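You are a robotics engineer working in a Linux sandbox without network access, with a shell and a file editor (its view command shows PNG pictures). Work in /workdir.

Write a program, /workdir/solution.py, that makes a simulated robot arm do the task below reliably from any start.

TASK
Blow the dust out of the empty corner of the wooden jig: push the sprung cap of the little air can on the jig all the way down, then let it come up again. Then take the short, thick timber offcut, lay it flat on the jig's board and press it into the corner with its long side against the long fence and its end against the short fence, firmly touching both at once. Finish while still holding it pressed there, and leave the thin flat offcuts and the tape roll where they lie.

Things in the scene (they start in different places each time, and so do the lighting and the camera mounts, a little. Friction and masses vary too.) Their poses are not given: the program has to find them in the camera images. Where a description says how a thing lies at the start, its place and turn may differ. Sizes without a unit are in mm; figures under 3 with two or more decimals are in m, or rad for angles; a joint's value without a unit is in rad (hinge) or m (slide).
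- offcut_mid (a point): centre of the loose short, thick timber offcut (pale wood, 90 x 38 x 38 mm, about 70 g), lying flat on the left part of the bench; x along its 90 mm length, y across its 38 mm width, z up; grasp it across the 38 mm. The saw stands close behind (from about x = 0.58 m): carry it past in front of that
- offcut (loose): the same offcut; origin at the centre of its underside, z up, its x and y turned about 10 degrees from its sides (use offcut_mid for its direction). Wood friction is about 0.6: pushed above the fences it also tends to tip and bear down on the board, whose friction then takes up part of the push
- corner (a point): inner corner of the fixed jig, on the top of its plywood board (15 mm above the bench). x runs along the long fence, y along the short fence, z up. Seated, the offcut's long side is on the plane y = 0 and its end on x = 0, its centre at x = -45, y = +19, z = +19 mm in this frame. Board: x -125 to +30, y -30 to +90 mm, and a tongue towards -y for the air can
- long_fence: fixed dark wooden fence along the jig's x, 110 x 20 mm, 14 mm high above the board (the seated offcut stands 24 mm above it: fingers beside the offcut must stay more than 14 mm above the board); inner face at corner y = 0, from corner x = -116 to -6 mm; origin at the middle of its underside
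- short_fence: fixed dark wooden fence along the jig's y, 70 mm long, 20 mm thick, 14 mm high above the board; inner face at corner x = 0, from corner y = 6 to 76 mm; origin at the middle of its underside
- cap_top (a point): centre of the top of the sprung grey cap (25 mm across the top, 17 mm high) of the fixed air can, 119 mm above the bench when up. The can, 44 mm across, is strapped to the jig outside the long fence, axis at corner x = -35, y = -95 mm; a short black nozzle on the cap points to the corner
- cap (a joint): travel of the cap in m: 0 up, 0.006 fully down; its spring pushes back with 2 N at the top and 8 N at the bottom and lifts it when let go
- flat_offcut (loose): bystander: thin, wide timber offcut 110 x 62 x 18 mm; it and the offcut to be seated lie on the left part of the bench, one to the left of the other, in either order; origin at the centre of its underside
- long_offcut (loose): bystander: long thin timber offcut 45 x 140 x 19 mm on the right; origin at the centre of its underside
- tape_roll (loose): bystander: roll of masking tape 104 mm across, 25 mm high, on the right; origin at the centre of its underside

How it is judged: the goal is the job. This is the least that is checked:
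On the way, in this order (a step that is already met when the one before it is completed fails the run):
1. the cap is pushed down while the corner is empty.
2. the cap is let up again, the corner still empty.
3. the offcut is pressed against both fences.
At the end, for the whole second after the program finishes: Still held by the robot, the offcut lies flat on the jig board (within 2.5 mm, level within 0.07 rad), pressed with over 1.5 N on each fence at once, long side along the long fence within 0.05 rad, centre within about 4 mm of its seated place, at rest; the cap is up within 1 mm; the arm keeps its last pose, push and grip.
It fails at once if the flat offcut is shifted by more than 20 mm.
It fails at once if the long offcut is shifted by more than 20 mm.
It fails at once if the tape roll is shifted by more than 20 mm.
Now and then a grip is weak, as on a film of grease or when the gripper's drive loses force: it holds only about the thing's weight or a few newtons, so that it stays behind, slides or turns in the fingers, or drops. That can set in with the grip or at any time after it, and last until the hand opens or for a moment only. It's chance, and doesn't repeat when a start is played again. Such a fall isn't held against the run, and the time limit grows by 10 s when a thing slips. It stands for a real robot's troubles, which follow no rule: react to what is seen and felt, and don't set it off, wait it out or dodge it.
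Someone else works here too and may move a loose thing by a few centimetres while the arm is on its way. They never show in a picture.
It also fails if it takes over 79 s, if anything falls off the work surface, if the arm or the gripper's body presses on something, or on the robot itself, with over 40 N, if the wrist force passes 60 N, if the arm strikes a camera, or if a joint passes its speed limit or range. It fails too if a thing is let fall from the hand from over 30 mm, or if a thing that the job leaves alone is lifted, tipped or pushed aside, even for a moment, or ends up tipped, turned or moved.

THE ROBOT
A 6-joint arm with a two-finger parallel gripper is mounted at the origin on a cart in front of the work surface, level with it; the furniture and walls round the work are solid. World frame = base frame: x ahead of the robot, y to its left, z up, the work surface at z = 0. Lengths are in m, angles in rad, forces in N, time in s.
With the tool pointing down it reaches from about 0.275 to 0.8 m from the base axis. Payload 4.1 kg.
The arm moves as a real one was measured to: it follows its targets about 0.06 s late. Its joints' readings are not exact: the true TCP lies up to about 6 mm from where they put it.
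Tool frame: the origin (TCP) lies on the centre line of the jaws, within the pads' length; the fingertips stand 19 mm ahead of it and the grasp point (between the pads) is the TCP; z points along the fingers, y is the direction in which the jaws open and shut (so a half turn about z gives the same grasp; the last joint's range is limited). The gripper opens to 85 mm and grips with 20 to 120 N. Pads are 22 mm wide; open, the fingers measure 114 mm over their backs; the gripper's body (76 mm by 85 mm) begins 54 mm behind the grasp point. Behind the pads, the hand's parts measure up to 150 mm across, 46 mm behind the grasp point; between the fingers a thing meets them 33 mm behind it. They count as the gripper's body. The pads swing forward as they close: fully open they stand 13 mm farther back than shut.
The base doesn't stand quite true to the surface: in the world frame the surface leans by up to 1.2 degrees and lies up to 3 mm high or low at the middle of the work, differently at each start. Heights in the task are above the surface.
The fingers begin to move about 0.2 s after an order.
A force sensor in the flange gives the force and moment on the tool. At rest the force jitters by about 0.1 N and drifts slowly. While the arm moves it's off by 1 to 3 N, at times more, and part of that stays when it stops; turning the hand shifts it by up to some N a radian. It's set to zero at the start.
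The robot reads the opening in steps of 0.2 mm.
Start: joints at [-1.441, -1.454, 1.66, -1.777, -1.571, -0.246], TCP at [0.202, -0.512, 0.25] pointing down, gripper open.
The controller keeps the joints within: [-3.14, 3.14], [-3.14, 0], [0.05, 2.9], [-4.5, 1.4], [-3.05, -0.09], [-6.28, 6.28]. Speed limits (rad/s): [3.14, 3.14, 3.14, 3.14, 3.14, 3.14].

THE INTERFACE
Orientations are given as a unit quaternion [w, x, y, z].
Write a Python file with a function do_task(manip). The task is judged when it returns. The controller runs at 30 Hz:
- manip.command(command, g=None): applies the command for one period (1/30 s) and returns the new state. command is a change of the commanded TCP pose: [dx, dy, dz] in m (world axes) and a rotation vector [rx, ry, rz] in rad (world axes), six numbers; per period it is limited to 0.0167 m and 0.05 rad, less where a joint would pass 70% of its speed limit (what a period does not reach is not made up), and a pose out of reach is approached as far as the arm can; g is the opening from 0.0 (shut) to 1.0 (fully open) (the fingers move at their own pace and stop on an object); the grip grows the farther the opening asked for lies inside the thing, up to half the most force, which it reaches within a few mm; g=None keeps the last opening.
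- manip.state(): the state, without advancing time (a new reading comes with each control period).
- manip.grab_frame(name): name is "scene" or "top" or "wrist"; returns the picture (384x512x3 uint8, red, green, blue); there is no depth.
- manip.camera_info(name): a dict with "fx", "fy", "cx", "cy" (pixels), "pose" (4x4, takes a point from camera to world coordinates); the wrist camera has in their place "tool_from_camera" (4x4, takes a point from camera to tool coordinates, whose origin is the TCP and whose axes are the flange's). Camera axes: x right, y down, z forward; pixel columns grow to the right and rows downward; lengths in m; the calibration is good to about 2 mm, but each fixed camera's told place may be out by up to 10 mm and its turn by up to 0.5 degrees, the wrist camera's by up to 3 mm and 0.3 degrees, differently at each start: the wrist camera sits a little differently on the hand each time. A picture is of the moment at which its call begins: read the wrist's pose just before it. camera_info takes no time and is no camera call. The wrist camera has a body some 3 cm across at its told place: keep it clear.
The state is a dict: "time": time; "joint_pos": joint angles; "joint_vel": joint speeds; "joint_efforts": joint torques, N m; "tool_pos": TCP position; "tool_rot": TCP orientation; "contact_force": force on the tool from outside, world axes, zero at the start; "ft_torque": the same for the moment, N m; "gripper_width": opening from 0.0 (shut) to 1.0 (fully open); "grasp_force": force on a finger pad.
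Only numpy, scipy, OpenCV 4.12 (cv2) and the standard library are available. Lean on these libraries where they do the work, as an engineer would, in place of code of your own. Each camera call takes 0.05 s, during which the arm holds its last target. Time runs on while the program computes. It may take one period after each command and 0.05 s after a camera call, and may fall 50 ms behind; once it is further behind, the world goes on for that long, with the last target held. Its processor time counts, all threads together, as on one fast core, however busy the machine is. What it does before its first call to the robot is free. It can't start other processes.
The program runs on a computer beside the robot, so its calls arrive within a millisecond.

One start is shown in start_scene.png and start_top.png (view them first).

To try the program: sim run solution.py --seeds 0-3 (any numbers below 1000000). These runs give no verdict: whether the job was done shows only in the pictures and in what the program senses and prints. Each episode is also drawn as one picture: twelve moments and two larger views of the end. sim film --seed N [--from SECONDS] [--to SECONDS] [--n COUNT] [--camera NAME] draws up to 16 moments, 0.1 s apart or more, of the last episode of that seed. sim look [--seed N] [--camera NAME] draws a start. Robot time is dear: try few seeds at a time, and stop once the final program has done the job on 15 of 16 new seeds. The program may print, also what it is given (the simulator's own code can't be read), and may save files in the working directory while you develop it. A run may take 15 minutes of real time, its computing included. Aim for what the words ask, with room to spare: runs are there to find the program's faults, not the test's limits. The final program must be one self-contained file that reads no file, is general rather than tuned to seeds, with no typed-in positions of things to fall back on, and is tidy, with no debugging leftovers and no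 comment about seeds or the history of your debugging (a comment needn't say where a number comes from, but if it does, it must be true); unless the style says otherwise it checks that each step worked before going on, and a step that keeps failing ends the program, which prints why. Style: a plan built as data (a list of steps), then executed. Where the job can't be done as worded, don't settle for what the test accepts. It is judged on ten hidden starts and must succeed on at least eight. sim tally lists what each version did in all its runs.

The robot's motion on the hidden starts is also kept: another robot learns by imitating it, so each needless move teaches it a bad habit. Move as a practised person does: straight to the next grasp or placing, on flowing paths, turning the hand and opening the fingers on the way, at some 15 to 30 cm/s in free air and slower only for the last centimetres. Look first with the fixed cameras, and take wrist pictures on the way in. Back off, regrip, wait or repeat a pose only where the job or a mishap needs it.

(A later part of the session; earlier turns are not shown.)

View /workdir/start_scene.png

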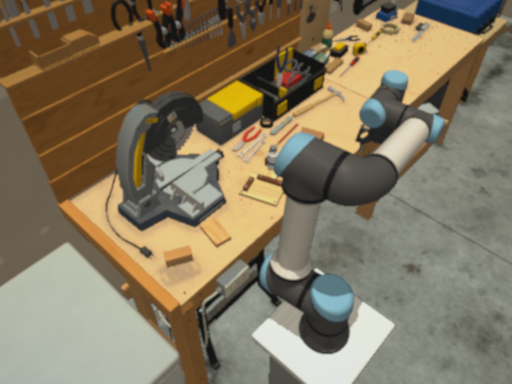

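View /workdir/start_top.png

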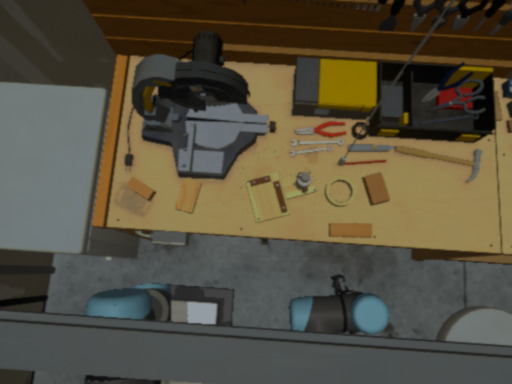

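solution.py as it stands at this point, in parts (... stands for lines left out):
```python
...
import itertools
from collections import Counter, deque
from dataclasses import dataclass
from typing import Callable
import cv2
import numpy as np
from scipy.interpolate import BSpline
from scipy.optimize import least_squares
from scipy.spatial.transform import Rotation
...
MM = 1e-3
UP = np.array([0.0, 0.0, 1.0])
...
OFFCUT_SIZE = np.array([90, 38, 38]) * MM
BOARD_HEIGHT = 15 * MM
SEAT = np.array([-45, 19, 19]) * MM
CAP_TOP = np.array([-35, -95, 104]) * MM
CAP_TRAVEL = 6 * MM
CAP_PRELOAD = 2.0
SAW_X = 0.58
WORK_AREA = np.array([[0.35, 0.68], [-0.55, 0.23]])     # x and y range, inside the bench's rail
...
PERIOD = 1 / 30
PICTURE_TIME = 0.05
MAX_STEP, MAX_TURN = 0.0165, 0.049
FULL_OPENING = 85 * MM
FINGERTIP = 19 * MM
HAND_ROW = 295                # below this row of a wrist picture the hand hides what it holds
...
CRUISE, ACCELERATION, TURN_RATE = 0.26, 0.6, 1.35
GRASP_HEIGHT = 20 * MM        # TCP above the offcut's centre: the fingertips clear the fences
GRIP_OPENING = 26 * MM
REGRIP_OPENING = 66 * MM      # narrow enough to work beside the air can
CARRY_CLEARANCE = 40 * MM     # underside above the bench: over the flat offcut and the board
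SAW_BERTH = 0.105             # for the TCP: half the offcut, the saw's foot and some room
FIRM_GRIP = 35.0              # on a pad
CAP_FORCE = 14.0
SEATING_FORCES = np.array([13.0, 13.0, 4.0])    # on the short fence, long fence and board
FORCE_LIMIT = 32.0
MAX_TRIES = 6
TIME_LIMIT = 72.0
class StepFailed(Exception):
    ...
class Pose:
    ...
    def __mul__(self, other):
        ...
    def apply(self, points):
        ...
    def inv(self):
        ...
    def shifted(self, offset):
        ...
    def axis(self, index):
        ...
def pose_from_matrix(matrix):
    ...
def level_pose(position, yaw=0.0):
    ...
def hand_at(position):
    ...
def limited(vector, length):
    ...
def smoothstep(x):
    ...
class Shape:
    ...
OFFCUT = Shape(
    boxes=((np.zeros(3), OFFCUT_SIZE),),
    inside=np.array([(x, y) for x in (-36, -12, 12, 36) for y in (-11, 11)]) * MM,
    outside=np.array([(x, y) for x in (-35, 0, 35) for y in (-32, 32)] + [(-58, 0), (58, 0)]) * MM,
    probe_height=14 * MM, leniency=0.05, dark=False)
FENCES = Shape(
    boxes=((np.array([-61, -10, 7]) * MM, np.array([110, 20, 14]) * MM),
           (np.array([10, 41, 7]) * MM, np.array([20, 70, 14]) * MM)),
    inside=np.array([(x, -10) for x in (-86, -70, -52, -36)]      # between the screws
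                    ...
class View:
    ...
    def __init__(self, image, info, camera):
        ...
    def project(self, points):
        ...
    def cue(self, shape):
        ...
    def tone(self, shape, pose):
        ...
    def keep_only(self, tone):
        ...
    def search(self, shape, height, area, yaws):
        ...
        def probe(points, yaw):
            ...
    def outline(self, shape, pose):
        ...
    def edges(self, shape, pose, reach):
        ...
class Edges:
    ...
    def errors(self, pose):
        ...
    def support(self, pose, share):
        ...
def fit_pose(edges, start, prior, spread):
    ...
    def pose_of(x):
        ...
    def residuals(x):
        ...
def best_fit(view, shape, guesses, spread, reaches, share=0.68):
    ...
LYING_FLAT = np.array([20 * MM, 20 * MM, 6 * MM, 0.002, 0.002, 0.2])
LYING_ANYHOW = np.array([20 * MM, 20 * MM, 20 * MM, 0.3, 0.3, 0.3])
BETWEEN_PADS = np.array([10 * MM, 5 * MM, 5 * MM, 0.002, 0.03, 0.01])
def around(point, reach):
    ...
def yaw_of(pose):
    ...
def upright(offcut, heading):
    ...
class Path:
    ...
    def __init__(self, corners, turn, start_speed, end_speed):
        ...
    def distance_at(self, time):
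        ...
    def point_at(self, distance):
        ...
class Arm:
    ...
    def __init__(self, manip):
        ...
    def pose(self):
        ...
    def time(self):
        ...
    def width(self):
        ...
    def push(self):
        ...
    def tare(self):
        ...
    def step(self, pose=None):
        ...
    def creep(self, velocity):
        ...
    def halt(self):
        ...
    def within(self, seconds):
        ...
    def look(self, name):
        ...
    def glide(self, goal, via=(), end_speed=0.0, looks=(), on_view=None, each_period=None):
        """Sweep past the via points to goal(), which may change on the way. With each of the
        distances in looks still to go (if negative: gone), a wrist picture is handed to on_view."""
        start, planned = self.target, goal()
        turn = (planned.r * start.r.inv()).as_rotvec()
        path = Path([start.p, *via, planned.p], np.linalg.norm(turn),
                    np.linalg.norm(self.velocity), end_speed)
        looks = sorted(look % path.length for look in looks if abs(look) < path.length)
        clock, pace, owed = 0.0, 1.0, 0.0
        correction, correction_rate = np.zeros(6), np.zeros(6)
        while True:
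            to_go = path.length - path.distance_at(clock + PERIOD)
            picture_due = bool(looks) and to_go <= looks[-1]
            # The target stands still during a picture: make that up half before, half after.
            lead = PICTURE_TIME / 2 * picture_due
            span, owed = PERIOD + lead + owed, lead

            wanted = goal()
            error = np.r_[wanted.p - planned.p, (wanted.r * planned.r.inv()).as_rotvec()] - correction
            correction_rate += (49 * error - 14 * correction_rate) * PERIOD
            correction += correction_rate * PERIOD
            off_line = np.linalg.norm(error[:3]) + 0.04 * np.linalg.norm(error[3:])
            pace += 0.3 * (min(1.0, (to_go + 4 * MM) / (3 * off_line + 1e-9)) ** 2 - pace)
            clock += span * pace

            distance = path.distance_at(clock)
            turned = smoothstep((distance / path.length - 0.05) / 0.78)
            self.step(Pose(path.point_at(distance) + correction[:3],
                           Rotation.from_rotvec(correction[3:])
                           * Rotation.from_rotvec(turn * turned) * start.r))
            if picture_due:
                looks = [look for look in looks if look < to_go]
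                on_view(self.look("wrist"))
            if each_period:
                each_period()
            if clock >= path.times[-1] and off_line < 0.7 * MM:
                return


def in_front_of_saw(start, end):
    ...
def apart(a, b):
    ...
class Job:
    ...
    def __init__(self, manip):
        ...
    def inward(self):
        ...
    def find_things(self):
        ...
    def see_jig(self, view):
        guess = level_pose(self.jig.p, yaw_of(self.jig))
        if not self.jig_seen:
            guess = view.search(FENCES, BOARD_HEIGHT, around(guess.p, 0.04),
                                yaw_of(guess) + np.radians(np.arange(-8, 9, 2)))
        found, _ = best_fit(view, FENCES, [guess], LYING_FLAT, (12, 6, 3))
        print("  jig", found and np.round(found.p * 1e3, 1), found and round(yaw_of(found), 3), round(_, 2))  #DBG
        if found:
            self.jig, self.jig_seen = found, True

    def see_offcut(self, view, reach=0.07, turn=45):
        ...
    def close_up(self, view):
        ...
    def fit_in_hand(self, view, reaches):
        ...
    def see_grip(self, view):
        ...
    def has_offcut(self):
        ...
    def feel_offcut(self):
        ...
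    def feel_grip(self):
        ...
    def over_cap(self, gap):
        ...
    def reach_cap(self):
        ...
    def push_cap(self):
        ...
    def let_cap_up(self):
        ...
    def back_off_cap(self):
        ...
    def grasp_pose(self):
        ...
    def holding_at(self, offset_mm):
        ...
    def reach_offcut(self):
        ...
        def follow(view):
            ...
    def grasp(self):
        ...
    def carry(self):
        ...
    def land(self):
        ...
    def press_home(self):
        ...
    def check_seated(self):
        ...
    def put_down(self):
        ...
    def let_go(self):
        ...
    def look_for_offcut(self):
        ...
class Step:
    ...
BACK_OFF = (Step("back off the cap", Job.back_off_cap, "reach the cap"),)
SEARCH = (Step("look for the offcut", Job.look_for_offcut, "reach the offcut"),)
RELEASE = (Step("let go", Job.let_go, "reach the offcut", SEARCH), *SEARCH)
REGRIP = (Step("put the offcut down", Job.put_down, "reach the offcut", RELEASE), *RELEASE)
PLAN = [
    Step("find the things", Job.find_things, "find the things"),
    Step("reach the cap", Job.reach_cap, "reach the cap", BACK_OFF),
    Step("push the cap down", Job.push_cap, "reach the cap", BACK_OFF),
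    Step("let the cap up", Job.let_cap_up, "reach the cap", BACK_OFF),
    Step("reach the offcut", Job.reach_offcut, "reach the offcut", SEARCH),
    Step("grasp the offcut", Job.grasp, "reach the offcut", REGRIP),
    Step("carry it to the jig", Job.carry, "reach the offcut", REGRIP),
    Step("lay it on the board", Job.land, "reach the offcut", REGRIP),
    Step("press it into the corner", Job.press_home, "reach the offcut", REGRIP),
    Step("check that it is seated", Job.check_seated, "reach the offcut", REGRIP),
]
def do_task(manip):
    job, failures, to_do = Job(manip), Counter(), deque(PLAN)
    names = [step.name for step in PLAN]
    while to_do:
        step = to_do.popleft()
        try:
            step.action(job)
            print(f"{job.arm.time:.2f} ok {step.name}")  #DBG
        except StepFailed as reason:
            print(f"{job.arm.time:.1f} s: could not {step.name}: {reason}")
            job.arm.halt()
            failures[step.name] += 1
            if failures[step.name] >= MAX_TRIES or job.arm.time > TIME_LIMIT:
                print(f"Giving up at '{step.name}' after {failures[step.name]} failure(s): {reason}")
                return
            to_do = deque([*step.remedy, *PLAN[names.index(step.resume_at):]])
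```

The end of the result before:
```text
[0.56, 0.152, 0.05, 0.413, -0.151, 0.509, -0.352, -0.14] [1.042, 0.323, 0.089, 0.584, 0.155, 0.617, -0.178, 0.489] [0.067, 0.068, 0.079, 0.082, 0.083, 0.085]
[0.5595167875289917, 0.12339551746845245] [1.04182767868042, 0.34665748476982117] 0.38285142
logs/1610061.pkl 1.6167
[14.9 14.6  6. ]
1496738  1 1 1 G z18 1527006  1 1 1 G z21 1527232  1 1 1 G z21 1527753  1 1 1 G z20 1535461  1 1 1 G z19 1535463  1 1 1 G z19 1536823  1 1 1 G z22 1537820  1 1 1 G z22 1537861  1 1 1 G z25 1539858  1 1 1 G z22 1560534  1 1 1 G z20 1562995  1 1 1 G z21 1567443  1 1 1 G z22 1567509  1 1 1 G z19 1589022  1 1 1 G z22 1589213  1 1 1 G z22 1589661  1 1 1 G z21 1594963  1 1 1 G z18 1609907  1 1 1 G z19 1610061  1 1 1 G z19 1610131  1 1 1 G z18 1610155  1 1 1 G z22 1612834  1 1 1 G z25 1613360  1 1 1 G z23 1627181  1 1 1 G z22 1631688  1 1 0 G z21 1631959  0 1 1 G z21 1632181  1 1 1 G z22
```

```bash
cd /workdir; sed -i 's/np.arange(-8, 9, 2)/np.arange(-12, 13, 2)/' solution.py; cp solution.py dev/sol_dbg.py; sed -i '/#DBG/d' solution.py; awk 'length>100{print FILENAME": "FNR": "length}' solution.py; sed -n '1,/^# -* motion/p' solution.py; sim run solution.py --seeds 24,100-103
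```

```text
solution.py: 193: 103
solution.py: 445: 102
solution.py: 846: 101
"""Blow out the corner of the jig, then seat the thick offcut in it and hold it there.

The top camera finds the jig and the offcut roughly; wrist pictures taken on the way in refine
them by fitting box outlines; the force sensor guides every contact. The job is the list PLAN
at the end of this file. Units: m, rad, N, s.
"""
import itertools
from collections import Counter, deque
from dataclasses import dataclass
from typing import Callable

import cv2
import numpy as np
from scipy.interpolate import BSpline
from scipy.optimize import least_squares
from scipy.spatial.transform import Rotation

cv2.setNumThreads(1)

MM = 1e-3
UP = np.array([0.0, 0.0, 1.0])

# The things. Points on the jig are given in the frame of its corner.
OFFCUT_SIZE = np.array([90, 38, 38]) * MM
BOARD_HEIGHT = 15 * MM
SEAT = np.array([-45, 19, 19]) * MM
CAP_TOP = np.array([-35, -95, 104]) * MM
CAP_TRAVEL = 6 * MM
CAP_PRELOAD = 2.0
SAW_X = 0.58
WORK_AREA = np.array([[0.35, 0.68], [-0.55, 0.23]])     # x and y range, inside the bench's rail

# The robot.
PERIOD = 1 / 30
PICTURE_TIME = 0.05
MAX_STEP, MAX_TURN = 0.0165, 0.049
FULL_OPENING = 85 * MM
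FINGERTIP = 19 * MM
HAND_ROW = 295                # below this row of a wrist picture the hand hides what it holds

# How the job is done.
CRUISE, ACCELERATION, TURN_RATE = 0.26, 0.6, 1.35
GRASP_HEIGHT = 20 * MM        # TCP above the offcut's centre: the fingertips clear the fences
GRIP_OPENING = 26 * MM
REGRIP_OPENING = 66 * MM      # narrow enough to work beside the air can
CARRY_CLEARANCE = 40 * MM     # underside above the bench: over the flat offcut and the board
SAW_BERTH = 0.105             # for the TCP: half the offcut, the saw's foot and some room
FIRM_GRIP = 35.0              # on a pad
CAP_FORCE = 14.0
SEATING_FORCES = np.array([13.0, 13.0, 4.0])    # on the short fence, long fence and board
FORCE_LIMIT = 32.0
MAX_TRIES = 6
TIME_LIMIT = 72.0


class StepFailed(Exception):
    """A step did not achieve what it is for."""


# ---------------------------------------------------------------------------------- geometry

@dataclass(frozen=True)
class Pose:
    p: np.ndarray
    r: Rotation

    def __mul__(self, other):
        return Pose(self.apply(other.p), self.r * other.r)

    def apply(self, points):
        return self.r.apply(points) + self.p

    def inv(self):
        return Pose(-self.r.inv().apply(self.p), self.r.inv())

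    def shifted(self, offset):
        return Pose(self.p + offset, self.r)

    def axis(self, index):
        return self.r.as_matrix()[:, index]


def pose_from_matrix(matrix):
    matrix = np.array(matrix)
    return Pose(matrix[:3, 3], Rotation.from_matrix(matrix[:3, :3]))


def level_pose(position, yaw=0.0):
    return Pose(np.array(position, float), Rotation.from_euler("z", yaw))


def hand_at(position):
    """The tool pointing down the z axis of some frame, its x along that frame's x."""
    return Pose(np.array(position, float), Rotation.from_euler("x", np.pi))


def limited(vector, length):
    return vector * min(1.0, length / max(np.linalg.norm(vector), 1e-12))


def smoothstep(x):
    x = np.clip(x, 0.0, 1.0)
    return x * x * (3 - 2 * x)


# ------------------------------------------------------------------------------------ vision

@dataclass(frozen=True)
class Shape:
    boxes: tuple            # (centre, size) of each box
    inside: np.ndarray      # plan-view probes that fall on it ...
    outside: np.ndarray     # ... and beside it
    probe_height: float
    leniency: float         # how far contrast on the whole may make up for a failing probe
    dark: bool              # much darker than its surroundings, as well as redder


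OFFCUT = Shape(
    boxes=((np.zeros(3), OFFCUT_SIZE),),
    inside=np.array([(x, y) for x in (-36, -12, 12, 36) for y in (-11, 11)]) * MM,
    outside=np.array([(x, y) for x in (-35, 0, 35) for y in (-32, 32)] + [(-58, 0), (58, 0)]) * MM,
    probe_height=14 * MM, leniency=0.05, dark=False)
FENCES = Shape(
    boxes=((np.array([-61, -10, 7]) * MM, np.array([110, 20, 14]) * MM),
           (np.array([10, 41, 7]) * MM, np.array([20, 70, 14]) * MM)),
    inside=np.array([(x, -10) for x in (-86, -70, -52, -36)]      # between the screws
                    + [(10, y) for y in (36, 41, 46)]) * MM,
    outside=np.array([(x, y) for x in (-105, -61, -20) for y in (-31, 11)]
                     + [(x, y) for x in (-11, 31) for y in (25, 65)]
                     + [(10, -10), (10, 87), (-127, -10)]) * MM,
    probe_height=12 * MM, leniency=0.5, dark=True)


class View:
    """A picture and its camera. The offcut and the fences are redder than the bench and the
    board, in light and in shadow alike, so all the work is done on log(red / green)."""

    def __init__(self, image, info, camera):
        channels = np.log(image[..., :2].astype(np.float32) + 4)
        self.redness = channels[..., 0] - channels[..., 1]
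        self.brightness = image[..., 1].astype(np.float32)
        self.in_sight = self.brightness > 40       # not hidden by the black hand
        self.eye = camera.p
        lens = np.array([[info["fx"], 0, info["cx"]], [0, info["fy"], info["cy"]], [0, 0, 1]])
        back = camera.inv()
        self.projection = lens @ np.column_stack([back.r.as_matrix(), back.p])

    def project(self, points):
        pixels = points @ self.projection[:, :3].T + self.projection[:, 3]
        return pixels[:, :2] / pixels[:, 2:]

    def cue(self, shape):
        """A picture in which the shape is brighter than its surroundings."""
        return self.redness - 0.25 * np.log(self.brightness + 4) if shape.dark else self.redness

    def tone(self, shape, pose):
        """How red the shape is."""
        probes = np.column_stack([shape.inside, np.full(len(shape.inside), shape.probe_height)])
        pixels = self.project(pose.apply(probes))[None].astype(np.float32)
        return np.median(cv2.remap(self.redness, pixels, None, cv2.INTER_LINEAR))

    def keep_only(self, tone):
        """Turn whatever is clearly redder than this tone into background."""
        redder = cv2.blur(self.redness, (3, 3)) > tone + 0.045
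        redder = cv2.morphologyEx(redder.astype(np.uint8), cv2.MORPH_OPEN, np.ones((3, 3))) > 0
        self.redness[redder] = tone - 0.12
        self.in_sight |= redder

    def search(self, shape, height, area, yaws):
        """The level pose in the area at which the shape stands out most, or None."""
        cell, margin = 3 * MM, 48
        (x0, x1), (y0, y1) = np.clip(area, WORK_AREA[:, :1], WORK_AREA[:, 1:])
        nx, ny = 1 + int((x1 - x0) / cell), 1 + int((y1 - y0) / cell)
        plane = np.array([[cell, 0, x0 - margin * cell], [0, cell, y0 - margin * cell],
                          [0, 0, height + shape.probe_height], [0, 0, 1]])
        plan = cv2.warpPerspective(self.cue(shape), self.projection @ plane,
                                   (nx + 2 * margin, ny + 2 * margin),
                                   flags=cv2.INTER_LINEAR | cv2.WARP_INVERSE_MAP)
        plan = cv2.blur(plan, (3, 3))
        plan = np.clip(plan - np.median(plan[margin:-margin, margin:-margin]), -0.05, 0.5)

        def probe(points, yaw):
            turn = Rotation.from_euler("z", yaw).as_matrix()[:2, :2]
            cells = np.rint(points @ turn.T / cell).astype(int) + margin
            return np.array([plan[j:j + ny, i:i + nx] for i, j in cells])

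        best, best_score = None, 0.03
        for yaw in yaws:
            on, off = probe(shape.inside, yaw), probe(shape.outside, yaw)
            score = on.min(0) - off.max(0) + np.minimum(on.mean(0) - off.mean(0), shape.leniency)
            j, i = np.unravel_index(score.argmax(), score.shape)
            if score[j, i] > best_score:
                best, best_score = level_pose([x0 + i * cell, y0 + j * cell, height], yaw), score[j, i]
        return best

    def outline(self, shape, pose):
        """Points on the shape's silhouette (own frame), their pixels and outward normals."""
        eye = pose.inv().apply(self.eye)
        points, tangents, centres = [], [], []
        for (centre, size), along in itertools.product(shape.boxes, range(3)):
            across = [k for k in range(3) if k != along]
            for signs in itertools.product((-1, 1), repeat=2):
                facing = signs * (eye - centre)[across] > size[across] / 2
                if facing[0] == facing[1]:
                    continue
                ends = np.zeros((2, 3))
                ends[:, across] = signs * size[across] / 2
                ends[:, along] = np.array([-1, 1]) * (size[along] / 2 - 3 * MM)
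                span = np.linalg.norm(np.diff(self.project(pose.apply(centre + ends)), axis=0))
                count = 2 + int(min(span, 300) / 5)
                edge = np.linspace(*ends, count)
                points += list(centre + edge)
                tangents += [np.eye(3)[along] * MM] * count
                centres += [centre] * count
        points = np.array(points)
        pixels = self.project(pose.apply(points))
        normals = (self.project(pose.apply(points + tangents)) - pixels)[:, ::-1] * (1, -1)
        normals /= np.linalg.norm(normals, axis=1, keepdims=True) + 1e-12
        outward = pixels - self.project(pose.apply(np.array(centres)))
        return points, pixels, normals * np.sign(np.sum(normals * outward, 1, keepdims=True))

    def edges(self, shape, pose, reach):
        """Look along each outline normal for the place where the redness falls."""
        points, pixels, normals = self.outline(shape, pose)
        offsets = np.arange(-reach - 2, reach + 2.1, 0.5)
        lines = (pixels[:, None] + offsets[:, None] * normals[:, None]).astype(np.float32)
        light = cv2.remap(self.brightness, lines, None, cv2.INTER_LINEAR)
        cue = own = cv2.blur(cv2.remap(self.cue(shape), lines, None, cv2.INTER_LINEAR), (3, 1))
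        clear = cv2.remap(self.in_sight.astype(np.uint8), lines, None, cv2.INTER_NEAREST)[:, 6:]
        if not shape.dark:      # be blind to the edges of paler things
            own = np.maximum(cue, self.tone(shape, pose) - 0.12)
        fall = (own[:, :-6] - own[:, 6:]) * clear
        offsets = offsets[3:-3]
        peak = (fall * np.exp(-0.5 * (offsets / reach) ** 2)).argmax(1)
        strength = fall[np.arange(len(fall)), peak]
        # The brighter side rules the hue of a blurred edge; weighting by the light undoes that.
        weights = (cue[:, 2:-4] - cue[:, 4:-2]) * light[:, 3:-3] ** (1 if shape.dark else 2)
        weights *= np.abs(offsets - offsets[peak, None]) <= 3
        weights = np.maximum(weights - 0.25 * weights.max(1, keepdims=True), 0)
        found = (strength > 0.03) & weights.any(1)
        shift = (weights @ offsets)[found] / weights.sum(1)[found]
        return Edges(self, points[found], pixels[found] + shift[:, None] * normals[found],
                     normals[found], expected=normals[clear[:, len(offsets) // 2] > 0])


@dataclass(frozen=True)
class Edges:
    """Model points and the picture edges that they were matched with."""
    view: View
    points: np.ndarray
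    pixels: np.ndarray
    normals: np.ndarray
    expected: np.ndarray    # normals of all the outline that is in sight

    def errors(self, pose):
        return np.sum((self.view.project(pose.apply(self.points)) - self.pixels) * self.normals, 1)

    def support(self, pose, share):
        """Do the edges bear the pose out: this share of its outline, and some of every side?"""
        agreeing = self.normals[np.abs(self.errors(pose)) < 1.5]
        angles = np.arange(8) * np.pi / 4
        ways = np.array([np.cos(angles), np.sin(angles)])
        seen, expected = (np.sum(normals @ ways > 0.75, 0) for normals in (agreeing, self.expected))
        return (len(agreeing) >= max(20, share * len(self.expected))
                and np.all((seen >= 0.25 * expected) | (expected < 7)))


def fit_pose(edges, start, prior, spread):
    """The pose that suits the edges; spread is the doubt in the prior along and about its axes."""
    first = prior.inv() * start
    offset = np.r_[first.p, first.r.as_rotvec()]

    def pose_of(x):
        return prior * Pose((x + offset)[:3], Rotation.from_rotvec((x + offset)[3:]))

    def residuals(x):
        errors = edges.errors(pose_of(x))
        return np.r_[errors / (1 + errors ** 2) ** 0.25, (x + offset) / spread]

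    return pose_of(least_squares(residuals, np.zeros(6), method="lm",
                                 x_scale=[MM] * 3 + [0.01] * 3, ftol=1e-3).x)


def best_fit(view, shape, guesses, spread, reaches, share=0.68):
    """Snap the shape's outline to the picture from each guess, looking less far each round.
    Returns the best pose that the picture supports (or None) and a rating of it from 0 to 1."""
    best, best_rating = None, 0.0
    for guess in filter(None, guesses):
        pose = guess
        for reach in reaches:
            edges = view.edges(shape, pose, reach)
            if len(edges.points) < 20:
                break
            pose = fit_pose(edges, pose, guess, spread)
        else:
            rating = np.sum(np.exp(-edges.errors(pose) ** 2)) / max(len(edges.expected), 20)
            if rating > best_rating and edges.support(pose, share):
                best, best_rating = pose, rating
    return best, best_rating


LYING_FLAT = np.array([20 * MM, 20 * MM, 6 * MM, 0.002, 0.002, 0.2])
LYING_ANYHOW = np.array([20 * MM, 20 * MM, 20 * MM, 0.3, 0.3, 0.3])
BETWEEN_PADS = np.array([10 * MM, 5 * MM, 5 * MM, 0.002, 0.03, 0.01])


def around(point, reach):
    return (point[0] - reach, point[0] + reach), (point[1] - reach, point[1] + reach)


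def yaw_of(pose):
    x_axis = pose.axis(0)
    return np.arctan2(x_axis[1], x_axis[0])


def upright(offcut, heading):
    """The same box, with its z most nearly up and its x most nearly along the heading."""
    twins = [offcut.r * Rotation.from_euler("zx", [half * np.pi, quarter * np.pi / 2])
             for half in range(2) for quarter in range(4)]
    return Pose(offcut.p, max(twins, key=lambda r: r.apply(UP)[2] + r.as_matrix()[:, 0] @ heading))


# ------------------------------------------------------------------------------------ motion
seed 24: ran (13.98 s)
  peaks (forces smoothed over 0.04 s; joint_speed as a share of its limit): {'wrist_N': 21.3, 'joint_speed': 0.53}; upsets: ['offcut was moved 35 mm at 5.9 s']
  printed:
    12.7 s: seated, pushing 12.2 N towards the short fence and 12.3 N towards the long one
seed 100: ran (13.62 s)
  peaks (forces smoothed over 0.04 s; joint_speed as a share of its limit): {'wrist_N': 18.08, 'joint_speed': 0.31}
  printed:
    9.8 s: could not lay it on the board: the grip is weak
    12.3 s: seated, pushing 11.9 N towards the short fence and 12.4 N towards the long one
seed 101: ran (14.48 s)
  peaks (forces smoothed over 0.04 s; joint_speed as a share of its limit): {'wrist_N': 18.21, 'joint_speed': 0.38}
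  printed:
    10.6 s: could not lay it on the board: the grip is weak
    13.2 s: seated, pushing 12.2 N towards the short fence and 12.7 N towards the long one
seed 102: ran (14.28 s)
  peaks (forces smoothed over 0.04 s; joint_speed as a share of its limit): {'wrist_N': 18.06, 'joint_speed': 0.3}; upsets: ['offcut was moved 26 mm at 5.9 s']
  printed:
    13.0 s: seated, pushing 12.3 N towards the short fence and 12.8 N towards the long one
seed 103: ran (12.85 s)
  peaks (forces smoothed over 0.04 s; joint_speed as a share of its limit): {'wrist_N': 17.79, 'joint_speed': 0.59}; upsets: ['offcut was moved 18 mm at 5.3 s']
  printed:
    11.6 s: seated, pushing 12.0 N towards the short fence and 12.6 N towards the long one
seed 24 drawn, picture: /workdir/pics/film_80_24.png
seed 100 drawn, picture: /workdir/pics/film_80_100.png
seed 101 drawn, picture: /workdir/pics/film_80_101.png
seed 102 drawn, picture: /workdir/pics/film_80_102.png
seed 103 drawn, picture: /workdir/pics/film_80_103.png
5 run
```

View /workdir/pics/film_80_100.png

```bash
cd /workdir; wc -l solution.py; cat dev/sol_dbg.py dev/wrap.py > dev/w.py; sim run dev/w.py --seeds 100,101 | grep -v "jig \|see \|follow\|drawn"; for f in $(ls -t dev/logs | head -2); do python3 -c "
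import pickle
d=pickle.load(open('dev/logs/$f','rb'));print([round(s['grasp_force']) for s,c,g in d['st'] if s['time']>6.5][::3])"; done
```

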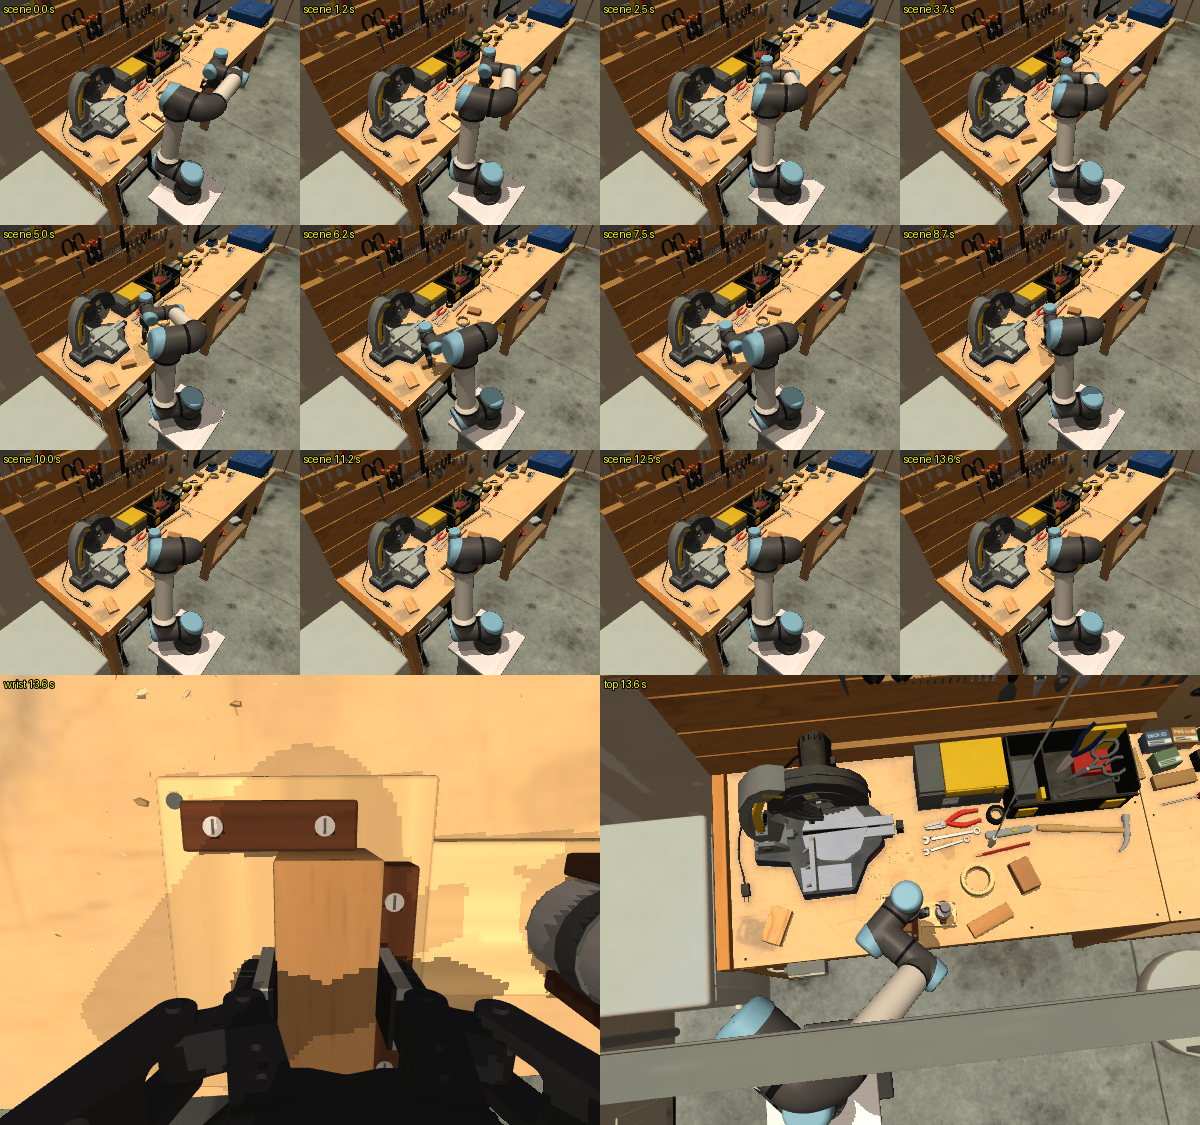

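```text
848 solution.py
seed 100: ran (13.63 s)
  peaks (forces smoothed over 0.04 s; joint_speed as a share of its limit): {'wrist_N': 19.63, 'joint_speed': 0.31}
  printed:
    0.00 ok find the things
    2.52 ok reach the cap
      cap 5.5 0.7 15.0 [  5.7  -5.3 -14. ]
    3.58 ok push the cap down
    3.90 ok let the cap up
    6.52 ok reach the offcut
      grasped [-0.3  0.2 18.5] [-3.141e+00  9.000e-03 -1.000e-03]
    7.12 ok grasp the offcut
      held 7.53 [0.1 0.  0.1] [ 0.     0.003 -0.   ]
      held 8.35 [0.2 0.3 0.5] [ 0.     0.007 -0.008]
      held 8.87 [0.1 0.2 0.2] [-0.     0.004 -0.007]
    9.22 ok carry it to the jig
    10.02 ok lay it on the board
      end 11.15 [11.8 12.5  5.3] [1.21 0.7  2.07] 0.38
    11.15 ok press it into the corner
    11.3 s: seated, pushing 12.0 N towards the short fence and 12.5 N towards the long one
    11.28 ok check that it is seated
    after 1s: dF [-0.2  0.1  0.2]
    /workdir/dev/logs/1672009.pkl
seed 101: ran (15.5 s)
  peaks (forces smoothed over 0.04 s; joint_speed as a share of its limit): {'wrist_N': 18.08, 'joint_speed': 0.38}
  printed:
    0.00 ok find the things
    2.62 ok reach the cap
      cap 5.3 2.5 13.9 [  4.   -4.3 -13.9]
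    3.68 ok push the cap down
    4.00 ok let the cap up
    7.05 ok reach the offcut
      grasped [ 0.3  0.5 20.7] [ 3.141  0.027 -0.   ]
    7.65 ok grasp the offcut
      held 8.07 [-0.  -0.1  0.3] [-0.    -0.003  0.003]
      held 9.18 [ 0.1 -0.1  0.5] [-0.    -0.003  0.003]
      held 9.63 [ 0.1 -0.1  0.6] [-0.    -0.003  0.003]
    10.02 ok carry it to the jig
    10.6 s: could not lay it on the board: the grip is weak
    10.72 ok put the offcut down
      letgo [ 0.3  0.3 -0.1]
    11.12 ok let go
    11.12 ok look for the offcut
    11.27 ok reach the offcut
      grasped [-0.4  0.6 21.5] [ 3.141  0.031 -0.007]
    11.73 ok grasp the offcut
    11.73 ok carry it to the jig
    11.73 ok lay it on the board
      end 13.02 [12.  12.5  5.2] [1.72 1.27 0.95] 0.46
    13.02 ok press it into the corner
    13.2 s: seated, pushing 12.2 N towards the short fence and 12.6 N towards the long one
    13.15 ok check that it is seated
    after 1s: dF [-0. -0. -0.]
    /workdir/dev/logs/1672026.pkl
2 run
[0, 0, 0, 0, 0, 0, 61, 61, 61, 61, 61, 61, 61, 61, 61, 61, 61, 61, 61, 61, 61, 61, 61, 61, 61, 61, 61, 61, 61, 61, 61, 61, 61, 62, 62, 61, 61, 61, 62, 62, 61, 62, 62, 61, 61, 61]
[0, 0, 0, 0, 0, 0, 0, 0, 0, 0, 1, 61, 61, 23, 22, 22, 22, 22, 22, 22, 22, 22, 22, 22, 22, 22, 22, 22, 22, 22, 22, 22, 22, 22, 22, 22, 22, 22, 22, 22, 23, 23, 0, 0, 0, 0, 0, 0, 0, 62, 62, 62, 62, 62, 63, 63, 63, 63, 63, 63, 63, 62, 62]
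```

```bash
cd /workdir; python3 - <<'E'
s=open('solution.py').read()
def rep(a,b):
    global s
    assert a in s,a
    s=s.replace(a,b)
rep("                best, best_score = level_pose([x0 + i * cell, y0 + j * cell, height], yaw), score[j, i]","                best = level_pose([x0 + i * cell, y0 + j * cell, height], yaw)\n                best_score = score[j, i]")
rep("            error = np.r_[wanted.p - planned.p, (wanted.r * planned.r.inv()).as_rotvec()] - correction","            change = np.r_[wanted.p - planned.p, (wanted.r * planned.r.inv()).as_rotvec()]\n            error = change - correction")
rep("            wanted = goal()\n","            # Blend in a change of goal, and slow down while too little way is left for it.\n            wanted = goal()\n")
rep('''after {failures[step.name]} failure(s): {reason}")''','''(failure {failures[step.name]}): {reason}")''')
rep("so all the work is done on log(red / green).","so the main cue is log(red / green).")
rep("LYING_FLAT = np","# Spreads for fit_pose: along x, y, z and about x, y, z.\nLYING_FLAT = np")
open('solution.py','w').write(s)
E
awk 'length>100' solution.py; grep -n -i "seed\|dbg" solution.py; sim run solution.py --seeds 200-207 | grep -v drawn
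```

```text
seed 200: ran (13.38 s)
  peaks (forces smoothed over 0.04 s; joint_speed as a share of its limit): {'wrist_N': 22.74, 'joint_speed': 0.45}
  printed:
    10.2 s: could not press it into the corner: the grip is weak
    12.1 s: seated, pushing 12.0 N towards the short fence and 12.3 N towards the long one
seed 201: ran (14.42 s)
  peaks (forces smoothed over 0.04 s; joint_speed as a share of its limit): {'wrist_N': 20.62, 'joint_speed': 0.3}
  printed:
    10.7 s: could not lay it on the board: the grip is weak
    13.1 s: seated, pushing 12.1 N towards the short fence and 12.3 N towards the long one
seed 202: ran (13.22 s)
  peaks (forces smoothed over 0.04 s; joint_speed as a share of its limit): {'wrist_N': 23.04, 'joint_speed': 0.31}
  printed:
    11.9 s: seated, pushing 12.4 N towards the short fence and 12.3 N towards the long one
seed 203: ran (12.82 s)
  peaks (forces smoothed over 0.04 s; joint_speed as a share of its limit): {'wrist_N': 20.44, 'joint_speed': 0.29}; upsets: ['offcut was moved 23 mm at 5.3 s']
  printed:
    11.5 s: seated, pushing 12.0 N towards the short fence and 12.2 N towards the long one
seed 204: ran (12.22 s)
  peaks (forces smoothed over 0.04 s; joint_speed as a share of its limit): {'wrist_N': 18.49, 'joint_speed': 0.57}
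  printed:
    10.9 s: seated, pushing 11.9 N towards the short fence and 12.4 N towards the long one
seed 205: ran (13.85 s)
  peaks (forces smoothed over 0.04 s; joint_speed as a share of its limit): {'wrist_N': 18.21, 'joint_speed': 0.51}; upsets: ['offcut was moved 21 mm at 4.7 s']
  printed:
    9.9 s: could not lay it on the board: the grip is weak
    12.6 s: seated, pushing 12.1 N towards the short fence and 12.4 N towards the long one
seed 206: ran (13.08 s)
  peaks (forces smoothed over 0.04 s; joint_speed as a share of its limit): {'wrist_N': 21.64, 'joint_speed': 0.3}; upsets: ['offcut was moved 22 mm at 5.6 s']
  printed:
    11.8 s: seated, pushing 12.3 N towards the short fence and 12.2 N towards the long one
seed 207: ran (15.42 s)
  peaks (forces smoothed over 0.04 s; joint_speed as a share of its limit): {'wrist_N': 20.43, 'joint_speed': 0.41}; upsets: ['offcut was moved 16 mm at 5.9 s']
  printed:
    11.5 s: could not lay it on the board: the grip is weak
    14.1 s: seated, pushing 12.3 N towards the short fence and 12.4 N towards the long one
8 run
```

```bash
cd /workdir; sim run solution.py --seeds 208-215 | grep -v drawn; python3 - <<'E'
import cv2,glob,numpy as np
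W=[];T=[]
for s in range(200,216):
    im=cv2.imread(glob.glob(f'pics/film_*_{s}.png')[0])
    W.append(cv2.putText(im[675+90:675+420,130:530].copy(),str(s),(5,25),0,.8,(0,255,0),2)); T.append(cv2.resize(im[675+130:675+320,700:1100],(400,190)))
cv2.imwrite('dev/a.png',np.vstack([np.hstack([np.vstack([W[k],T[k]]) for k in range(i,i+4)]) for i in range(0,16,4)]))
E
sim tally | tail -8
```

View /workdir/dev/a.png

```text
seed 208: ran (13.55 s)
  peaks (forces smoothed over 0.04 s; joint_speed as a share of its limit): {'wrist_N': 18.58, 'joint_speed': 0.31}
  printed:
    12.2 s: seated, pushing 12.8 N towards the short fence and 12.3 N towards the long one
seed 209: ran (13.15 s)
  peaks (forces smoothed over 0.04 s; joint_speed as a share of its limit): {'wrist_N': 19.47, 'joint_speed': 0.29}
  printed:
    11.8 s: seated, pushing 12.2 N towards the short fence and 12.4 N towards the long one
seed 210: ran (13.25 s)
  peaks (forces smoothed over 0.04 s; joint_speed as a share of its limit): {'wrist_N': 22.11, 'joint_speed': 0.47}; upsets: ['offcut was moved 23 mm at 5.8 s']
  printed:
    11.9 s: seated, pushing 12.4 N towards the short fence and 12.2 N towards the long one
seed 211: ran (13.18 s)
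  peaks (forces smoothed over 0.04 s; joint_speed as a share of its limit): {'wrist_N': 18.09, 'joint_speed': 0.31}; upsets: ['offcut was moved 22 mm at 5.7 s']
  printed:
    11.9 s: seated, pushing 12.2 N towards the short fence and 12.2 N towards the long one
seed 212: ran (14.25 s)
  peaks (forces smoothed over 0.04 s; joint_speed as a share of its limit): {'wrist_N': 17.99, 'joint_speed': 0.31}
  printed:
    12.9 s: seated, pushing 12.1 N towards the short fence and 12.6 N towards the long one
seed 213: ran (13.38 s)
  peaks (forces smoothed over 0.04 s; joint_speed as a share of its limit): {'wrist_N': 22.02, 'joint_speed': 0.42}
  printed:
    12.1 s: seated, pushing 12.5 N towards the short fence and 12.3 N towards the long one
seed 214: ran (14.08 s)
  peaks (forces smoothed over 0.04 s; joint_speed as a share of its limit): {'wrist_N': 17.43, 'joint_speed': 0.32}; upsets: ['offcut was moved 24 mm at 5.9 s']
  printed:
    12.8 s: seated, pushing 12.0 N towards the short fence and 12.4 N towards the long one
seed 215: ran (13.28 s)
  peaks (forces smoothed over 0.04 s; joint_speed as a share of its limit): {'wrist_N': 19.73, 'joint_speed': 0.32}; upsets: ['offcut was moved 25 mm at 5.5 s']
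  printed:
    12.0 s: seated, pushing 12.2 N towards the short fence and 12.5 N towards the long one
8 run
version 10, dev/w.py: 1 runs, on seeds 15; peak wrist force 18 N, highest fall 0 mm, largest shift of a thing to be left alone 0 mm
version 11, dev/w.py: 6 runs, on seeds 16-21; peak wrist force 23 N, highest fall 0 mm, largest shift of a thing to be left alone 0 mm
version 12, dev/w.py: 1 runs, on seeds 22; peak wrist force 19 N, highest fall 3 mm, largest shift of a thing to be left alone 0 mm
version 13, dev/w.py: 3 runs, on seeds 23-25; peak wrist force 66 N, highest fall 6 mm, largest shift of a thing to be left alone 0 mm
version 14, dev/cap.py: 30 runs, on seeds 26-55; peak wrist force 0 N, highest fall 0 mm, largest shift of a thing to be left alone 0 mm
version 15, solution.py: 5 runs, on seeds 24,100-103; peak wrist force 21 N, highest fall 0 mm, largest shift of a thing to be left alone 0 mm
version 16, dev/w.py: 2 runs, on seeds 100-101; peak wrist force 20 N, highest fall 0 mm, largest shift of a thing to be left alone 0 mm
version 17, solution.py as it stands: 16 runs, on seeds 200-215; peak wrist force 23 N, highest fall 0 mm, largest shift of a thing to be left alone 0 mm
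```

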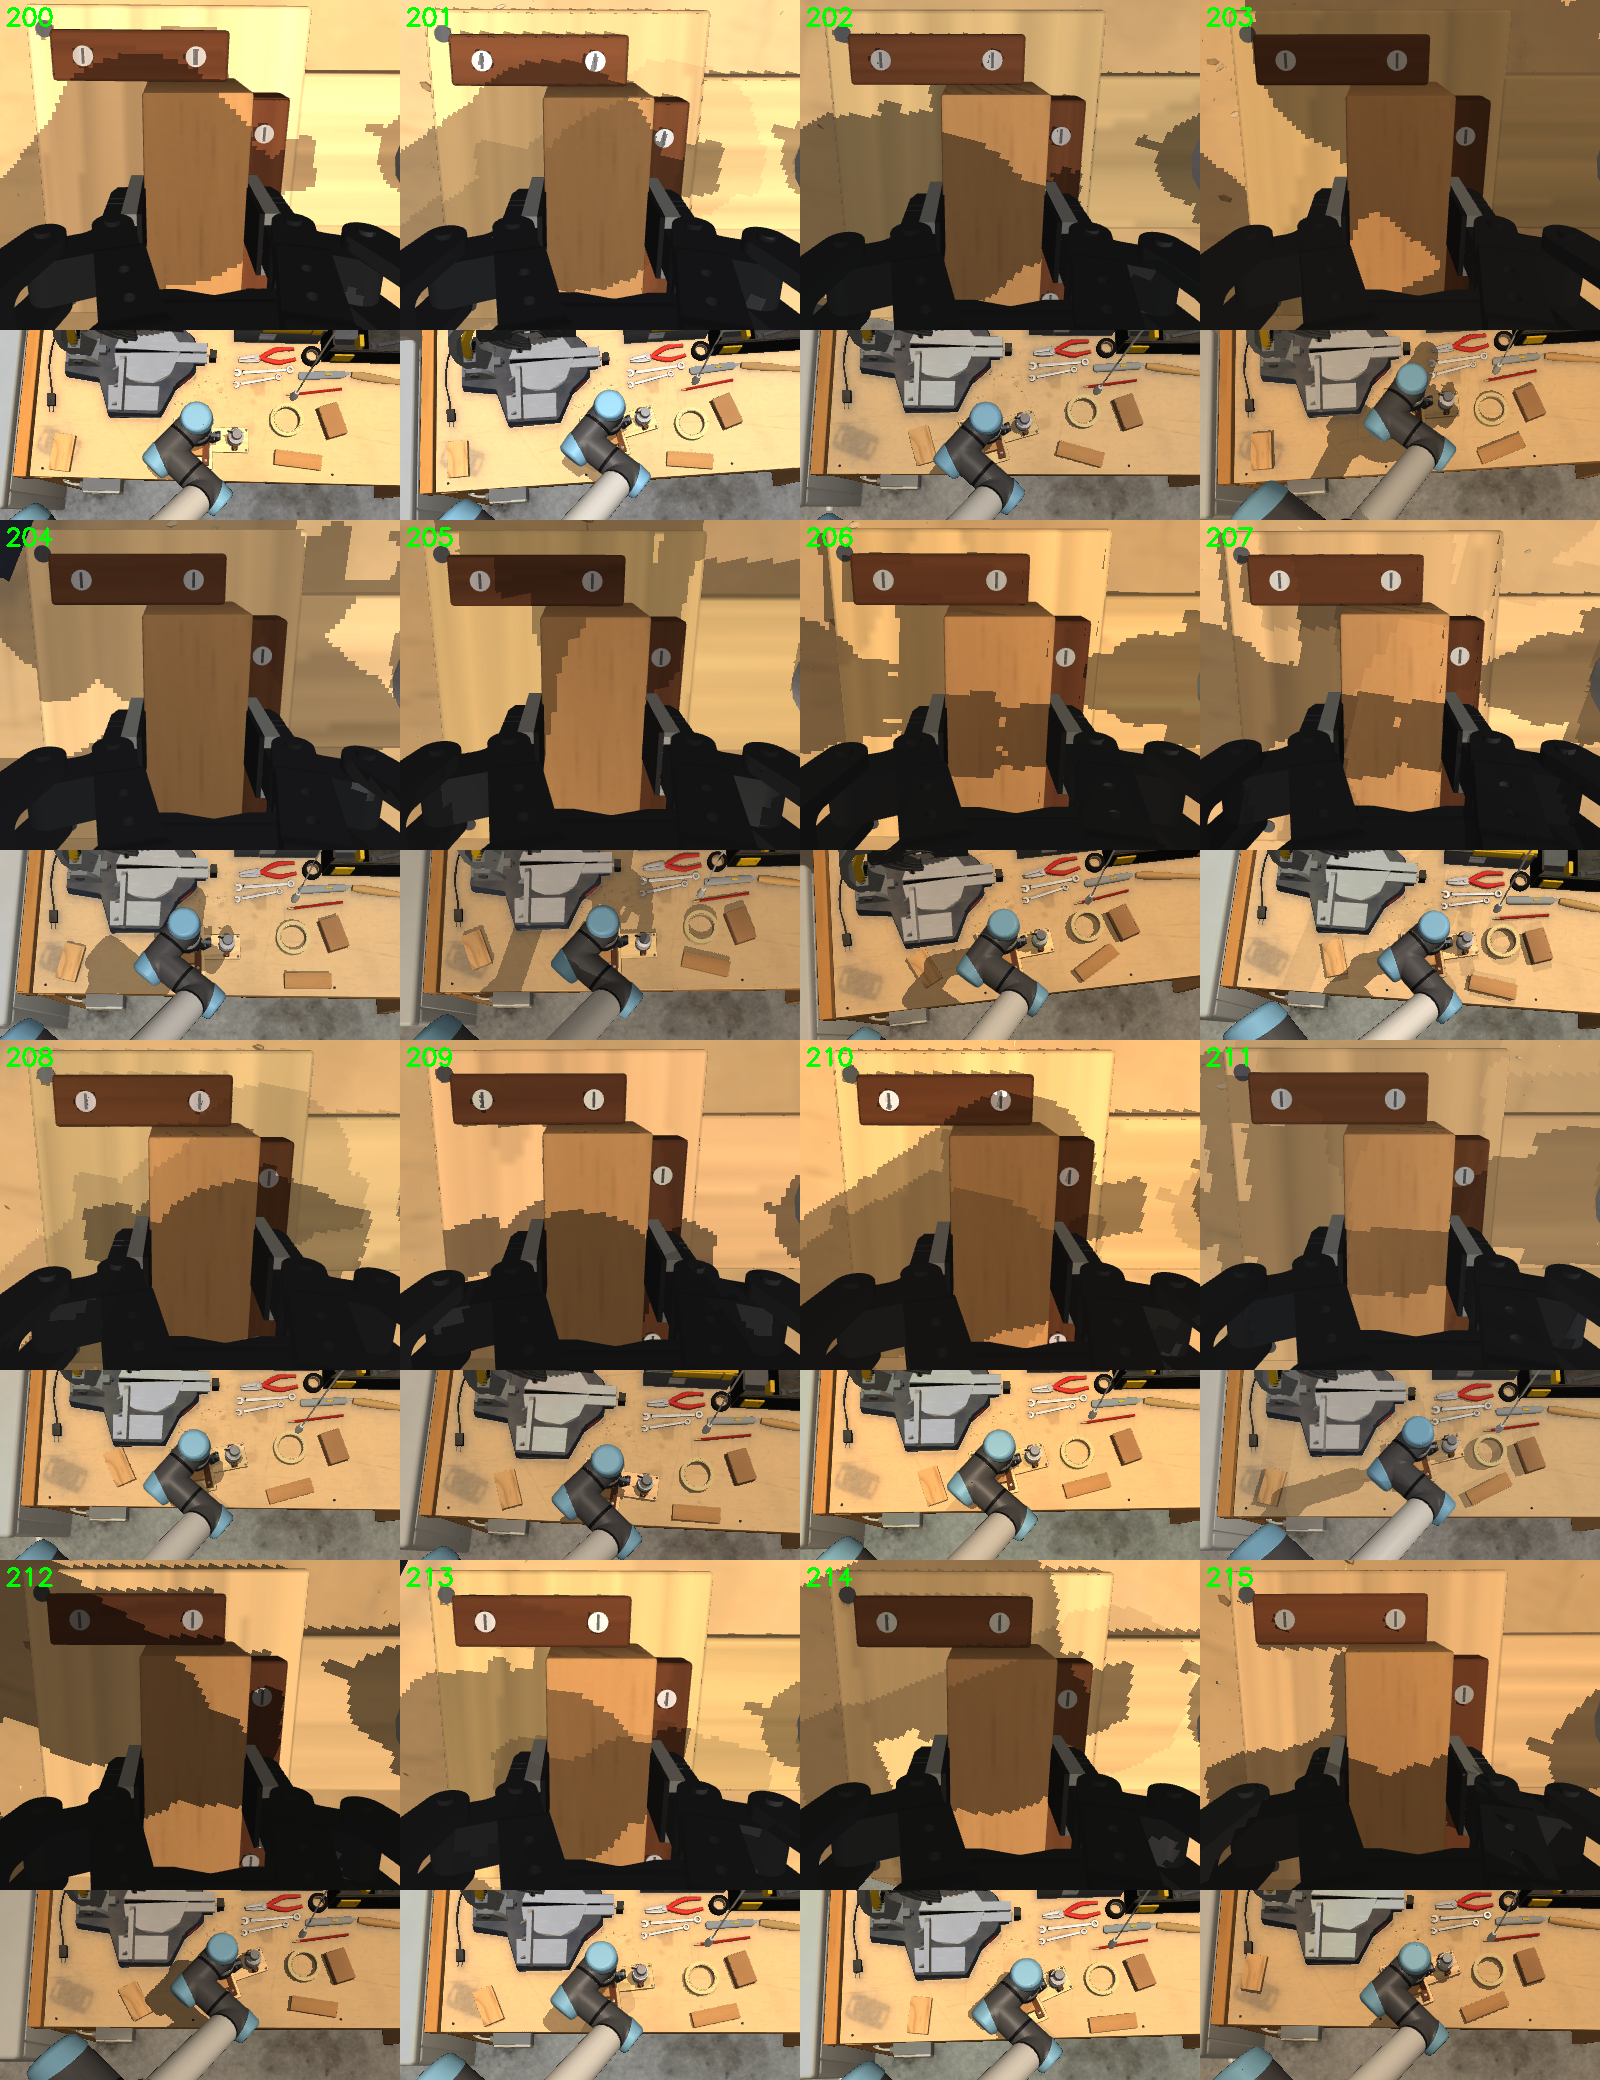

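```bash
cd /workdir; sim tally | cut -c1-170
```

```text
versions 1-5: 21 runs
version 6, dev/w.py: 6 runs, on seeds 6-11; peak wrist force 22 N, highest fall 0 mm, largest shift of a thing to be left alone 0 mm
version 7, dev/w.py: 2 runs, on seeds 0,9; peak wrist force 45 N, highest fall 10 mm, largest shift of a thing to be left alone 0 mm
version 8, dev/w.py: 2 runs, on seeds 7,10; peak wrist force 21 N, highest fall 4 mm, largest shift of a thing to be left alone 1 mm
version 9, dev/w.py: 3 runs, on seeds 12-14; peak wrist force 18 N, highest fall 14 mm, largest shift of a thing to be left alone 0 mm
version 10, dev/w.py: 1 runs, on seeds 15; peak wrist force 18 N, highest fall 0 mm, largest shift of a thing to be left alone 0 mm
version 11, dev/w.py: 6 runs, on seeds 16-21; peak wrist force 23 N, highest fall 0 mm, largest shift of a thing to be left alone 0 mm
version 12, dev/w.py: 1 runs, on seeds 22; peak wrist force 19 N, highest fall 3 mm, largest shift of a thing to be left alone 0 mm
version 13, dev/w.py: 3 runs, on seeds 23-25; peak wrist force 66 N, highest fall 6 mm, largest shift of a thing to be left alone 0 mm
version 14, dev/cap.py: 30 runs, on seeds 26-55; peak wrist force 0 N, highest fall 0 mm, largest shift of a thing to be left alone 0 mm
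version 15, solution.py: 5 runs, on seeds 24,100-103; peak wrist force 21 N, highest fall 0 mm, largest shift of a thing to be left alone 0 mm
version 16, dev/w.py: 2 runs, on seeds 100-101; peak wrist force 20 N, highest fall 0 mm, largest shift of a thing to be left alone 0 mm
version 17, solution.py as it stands: 16 runs, on seeds 200-215; peak wrist force 23 N, highest fall 0 mm, largest shift of a thing to be left alone 0 mm
```

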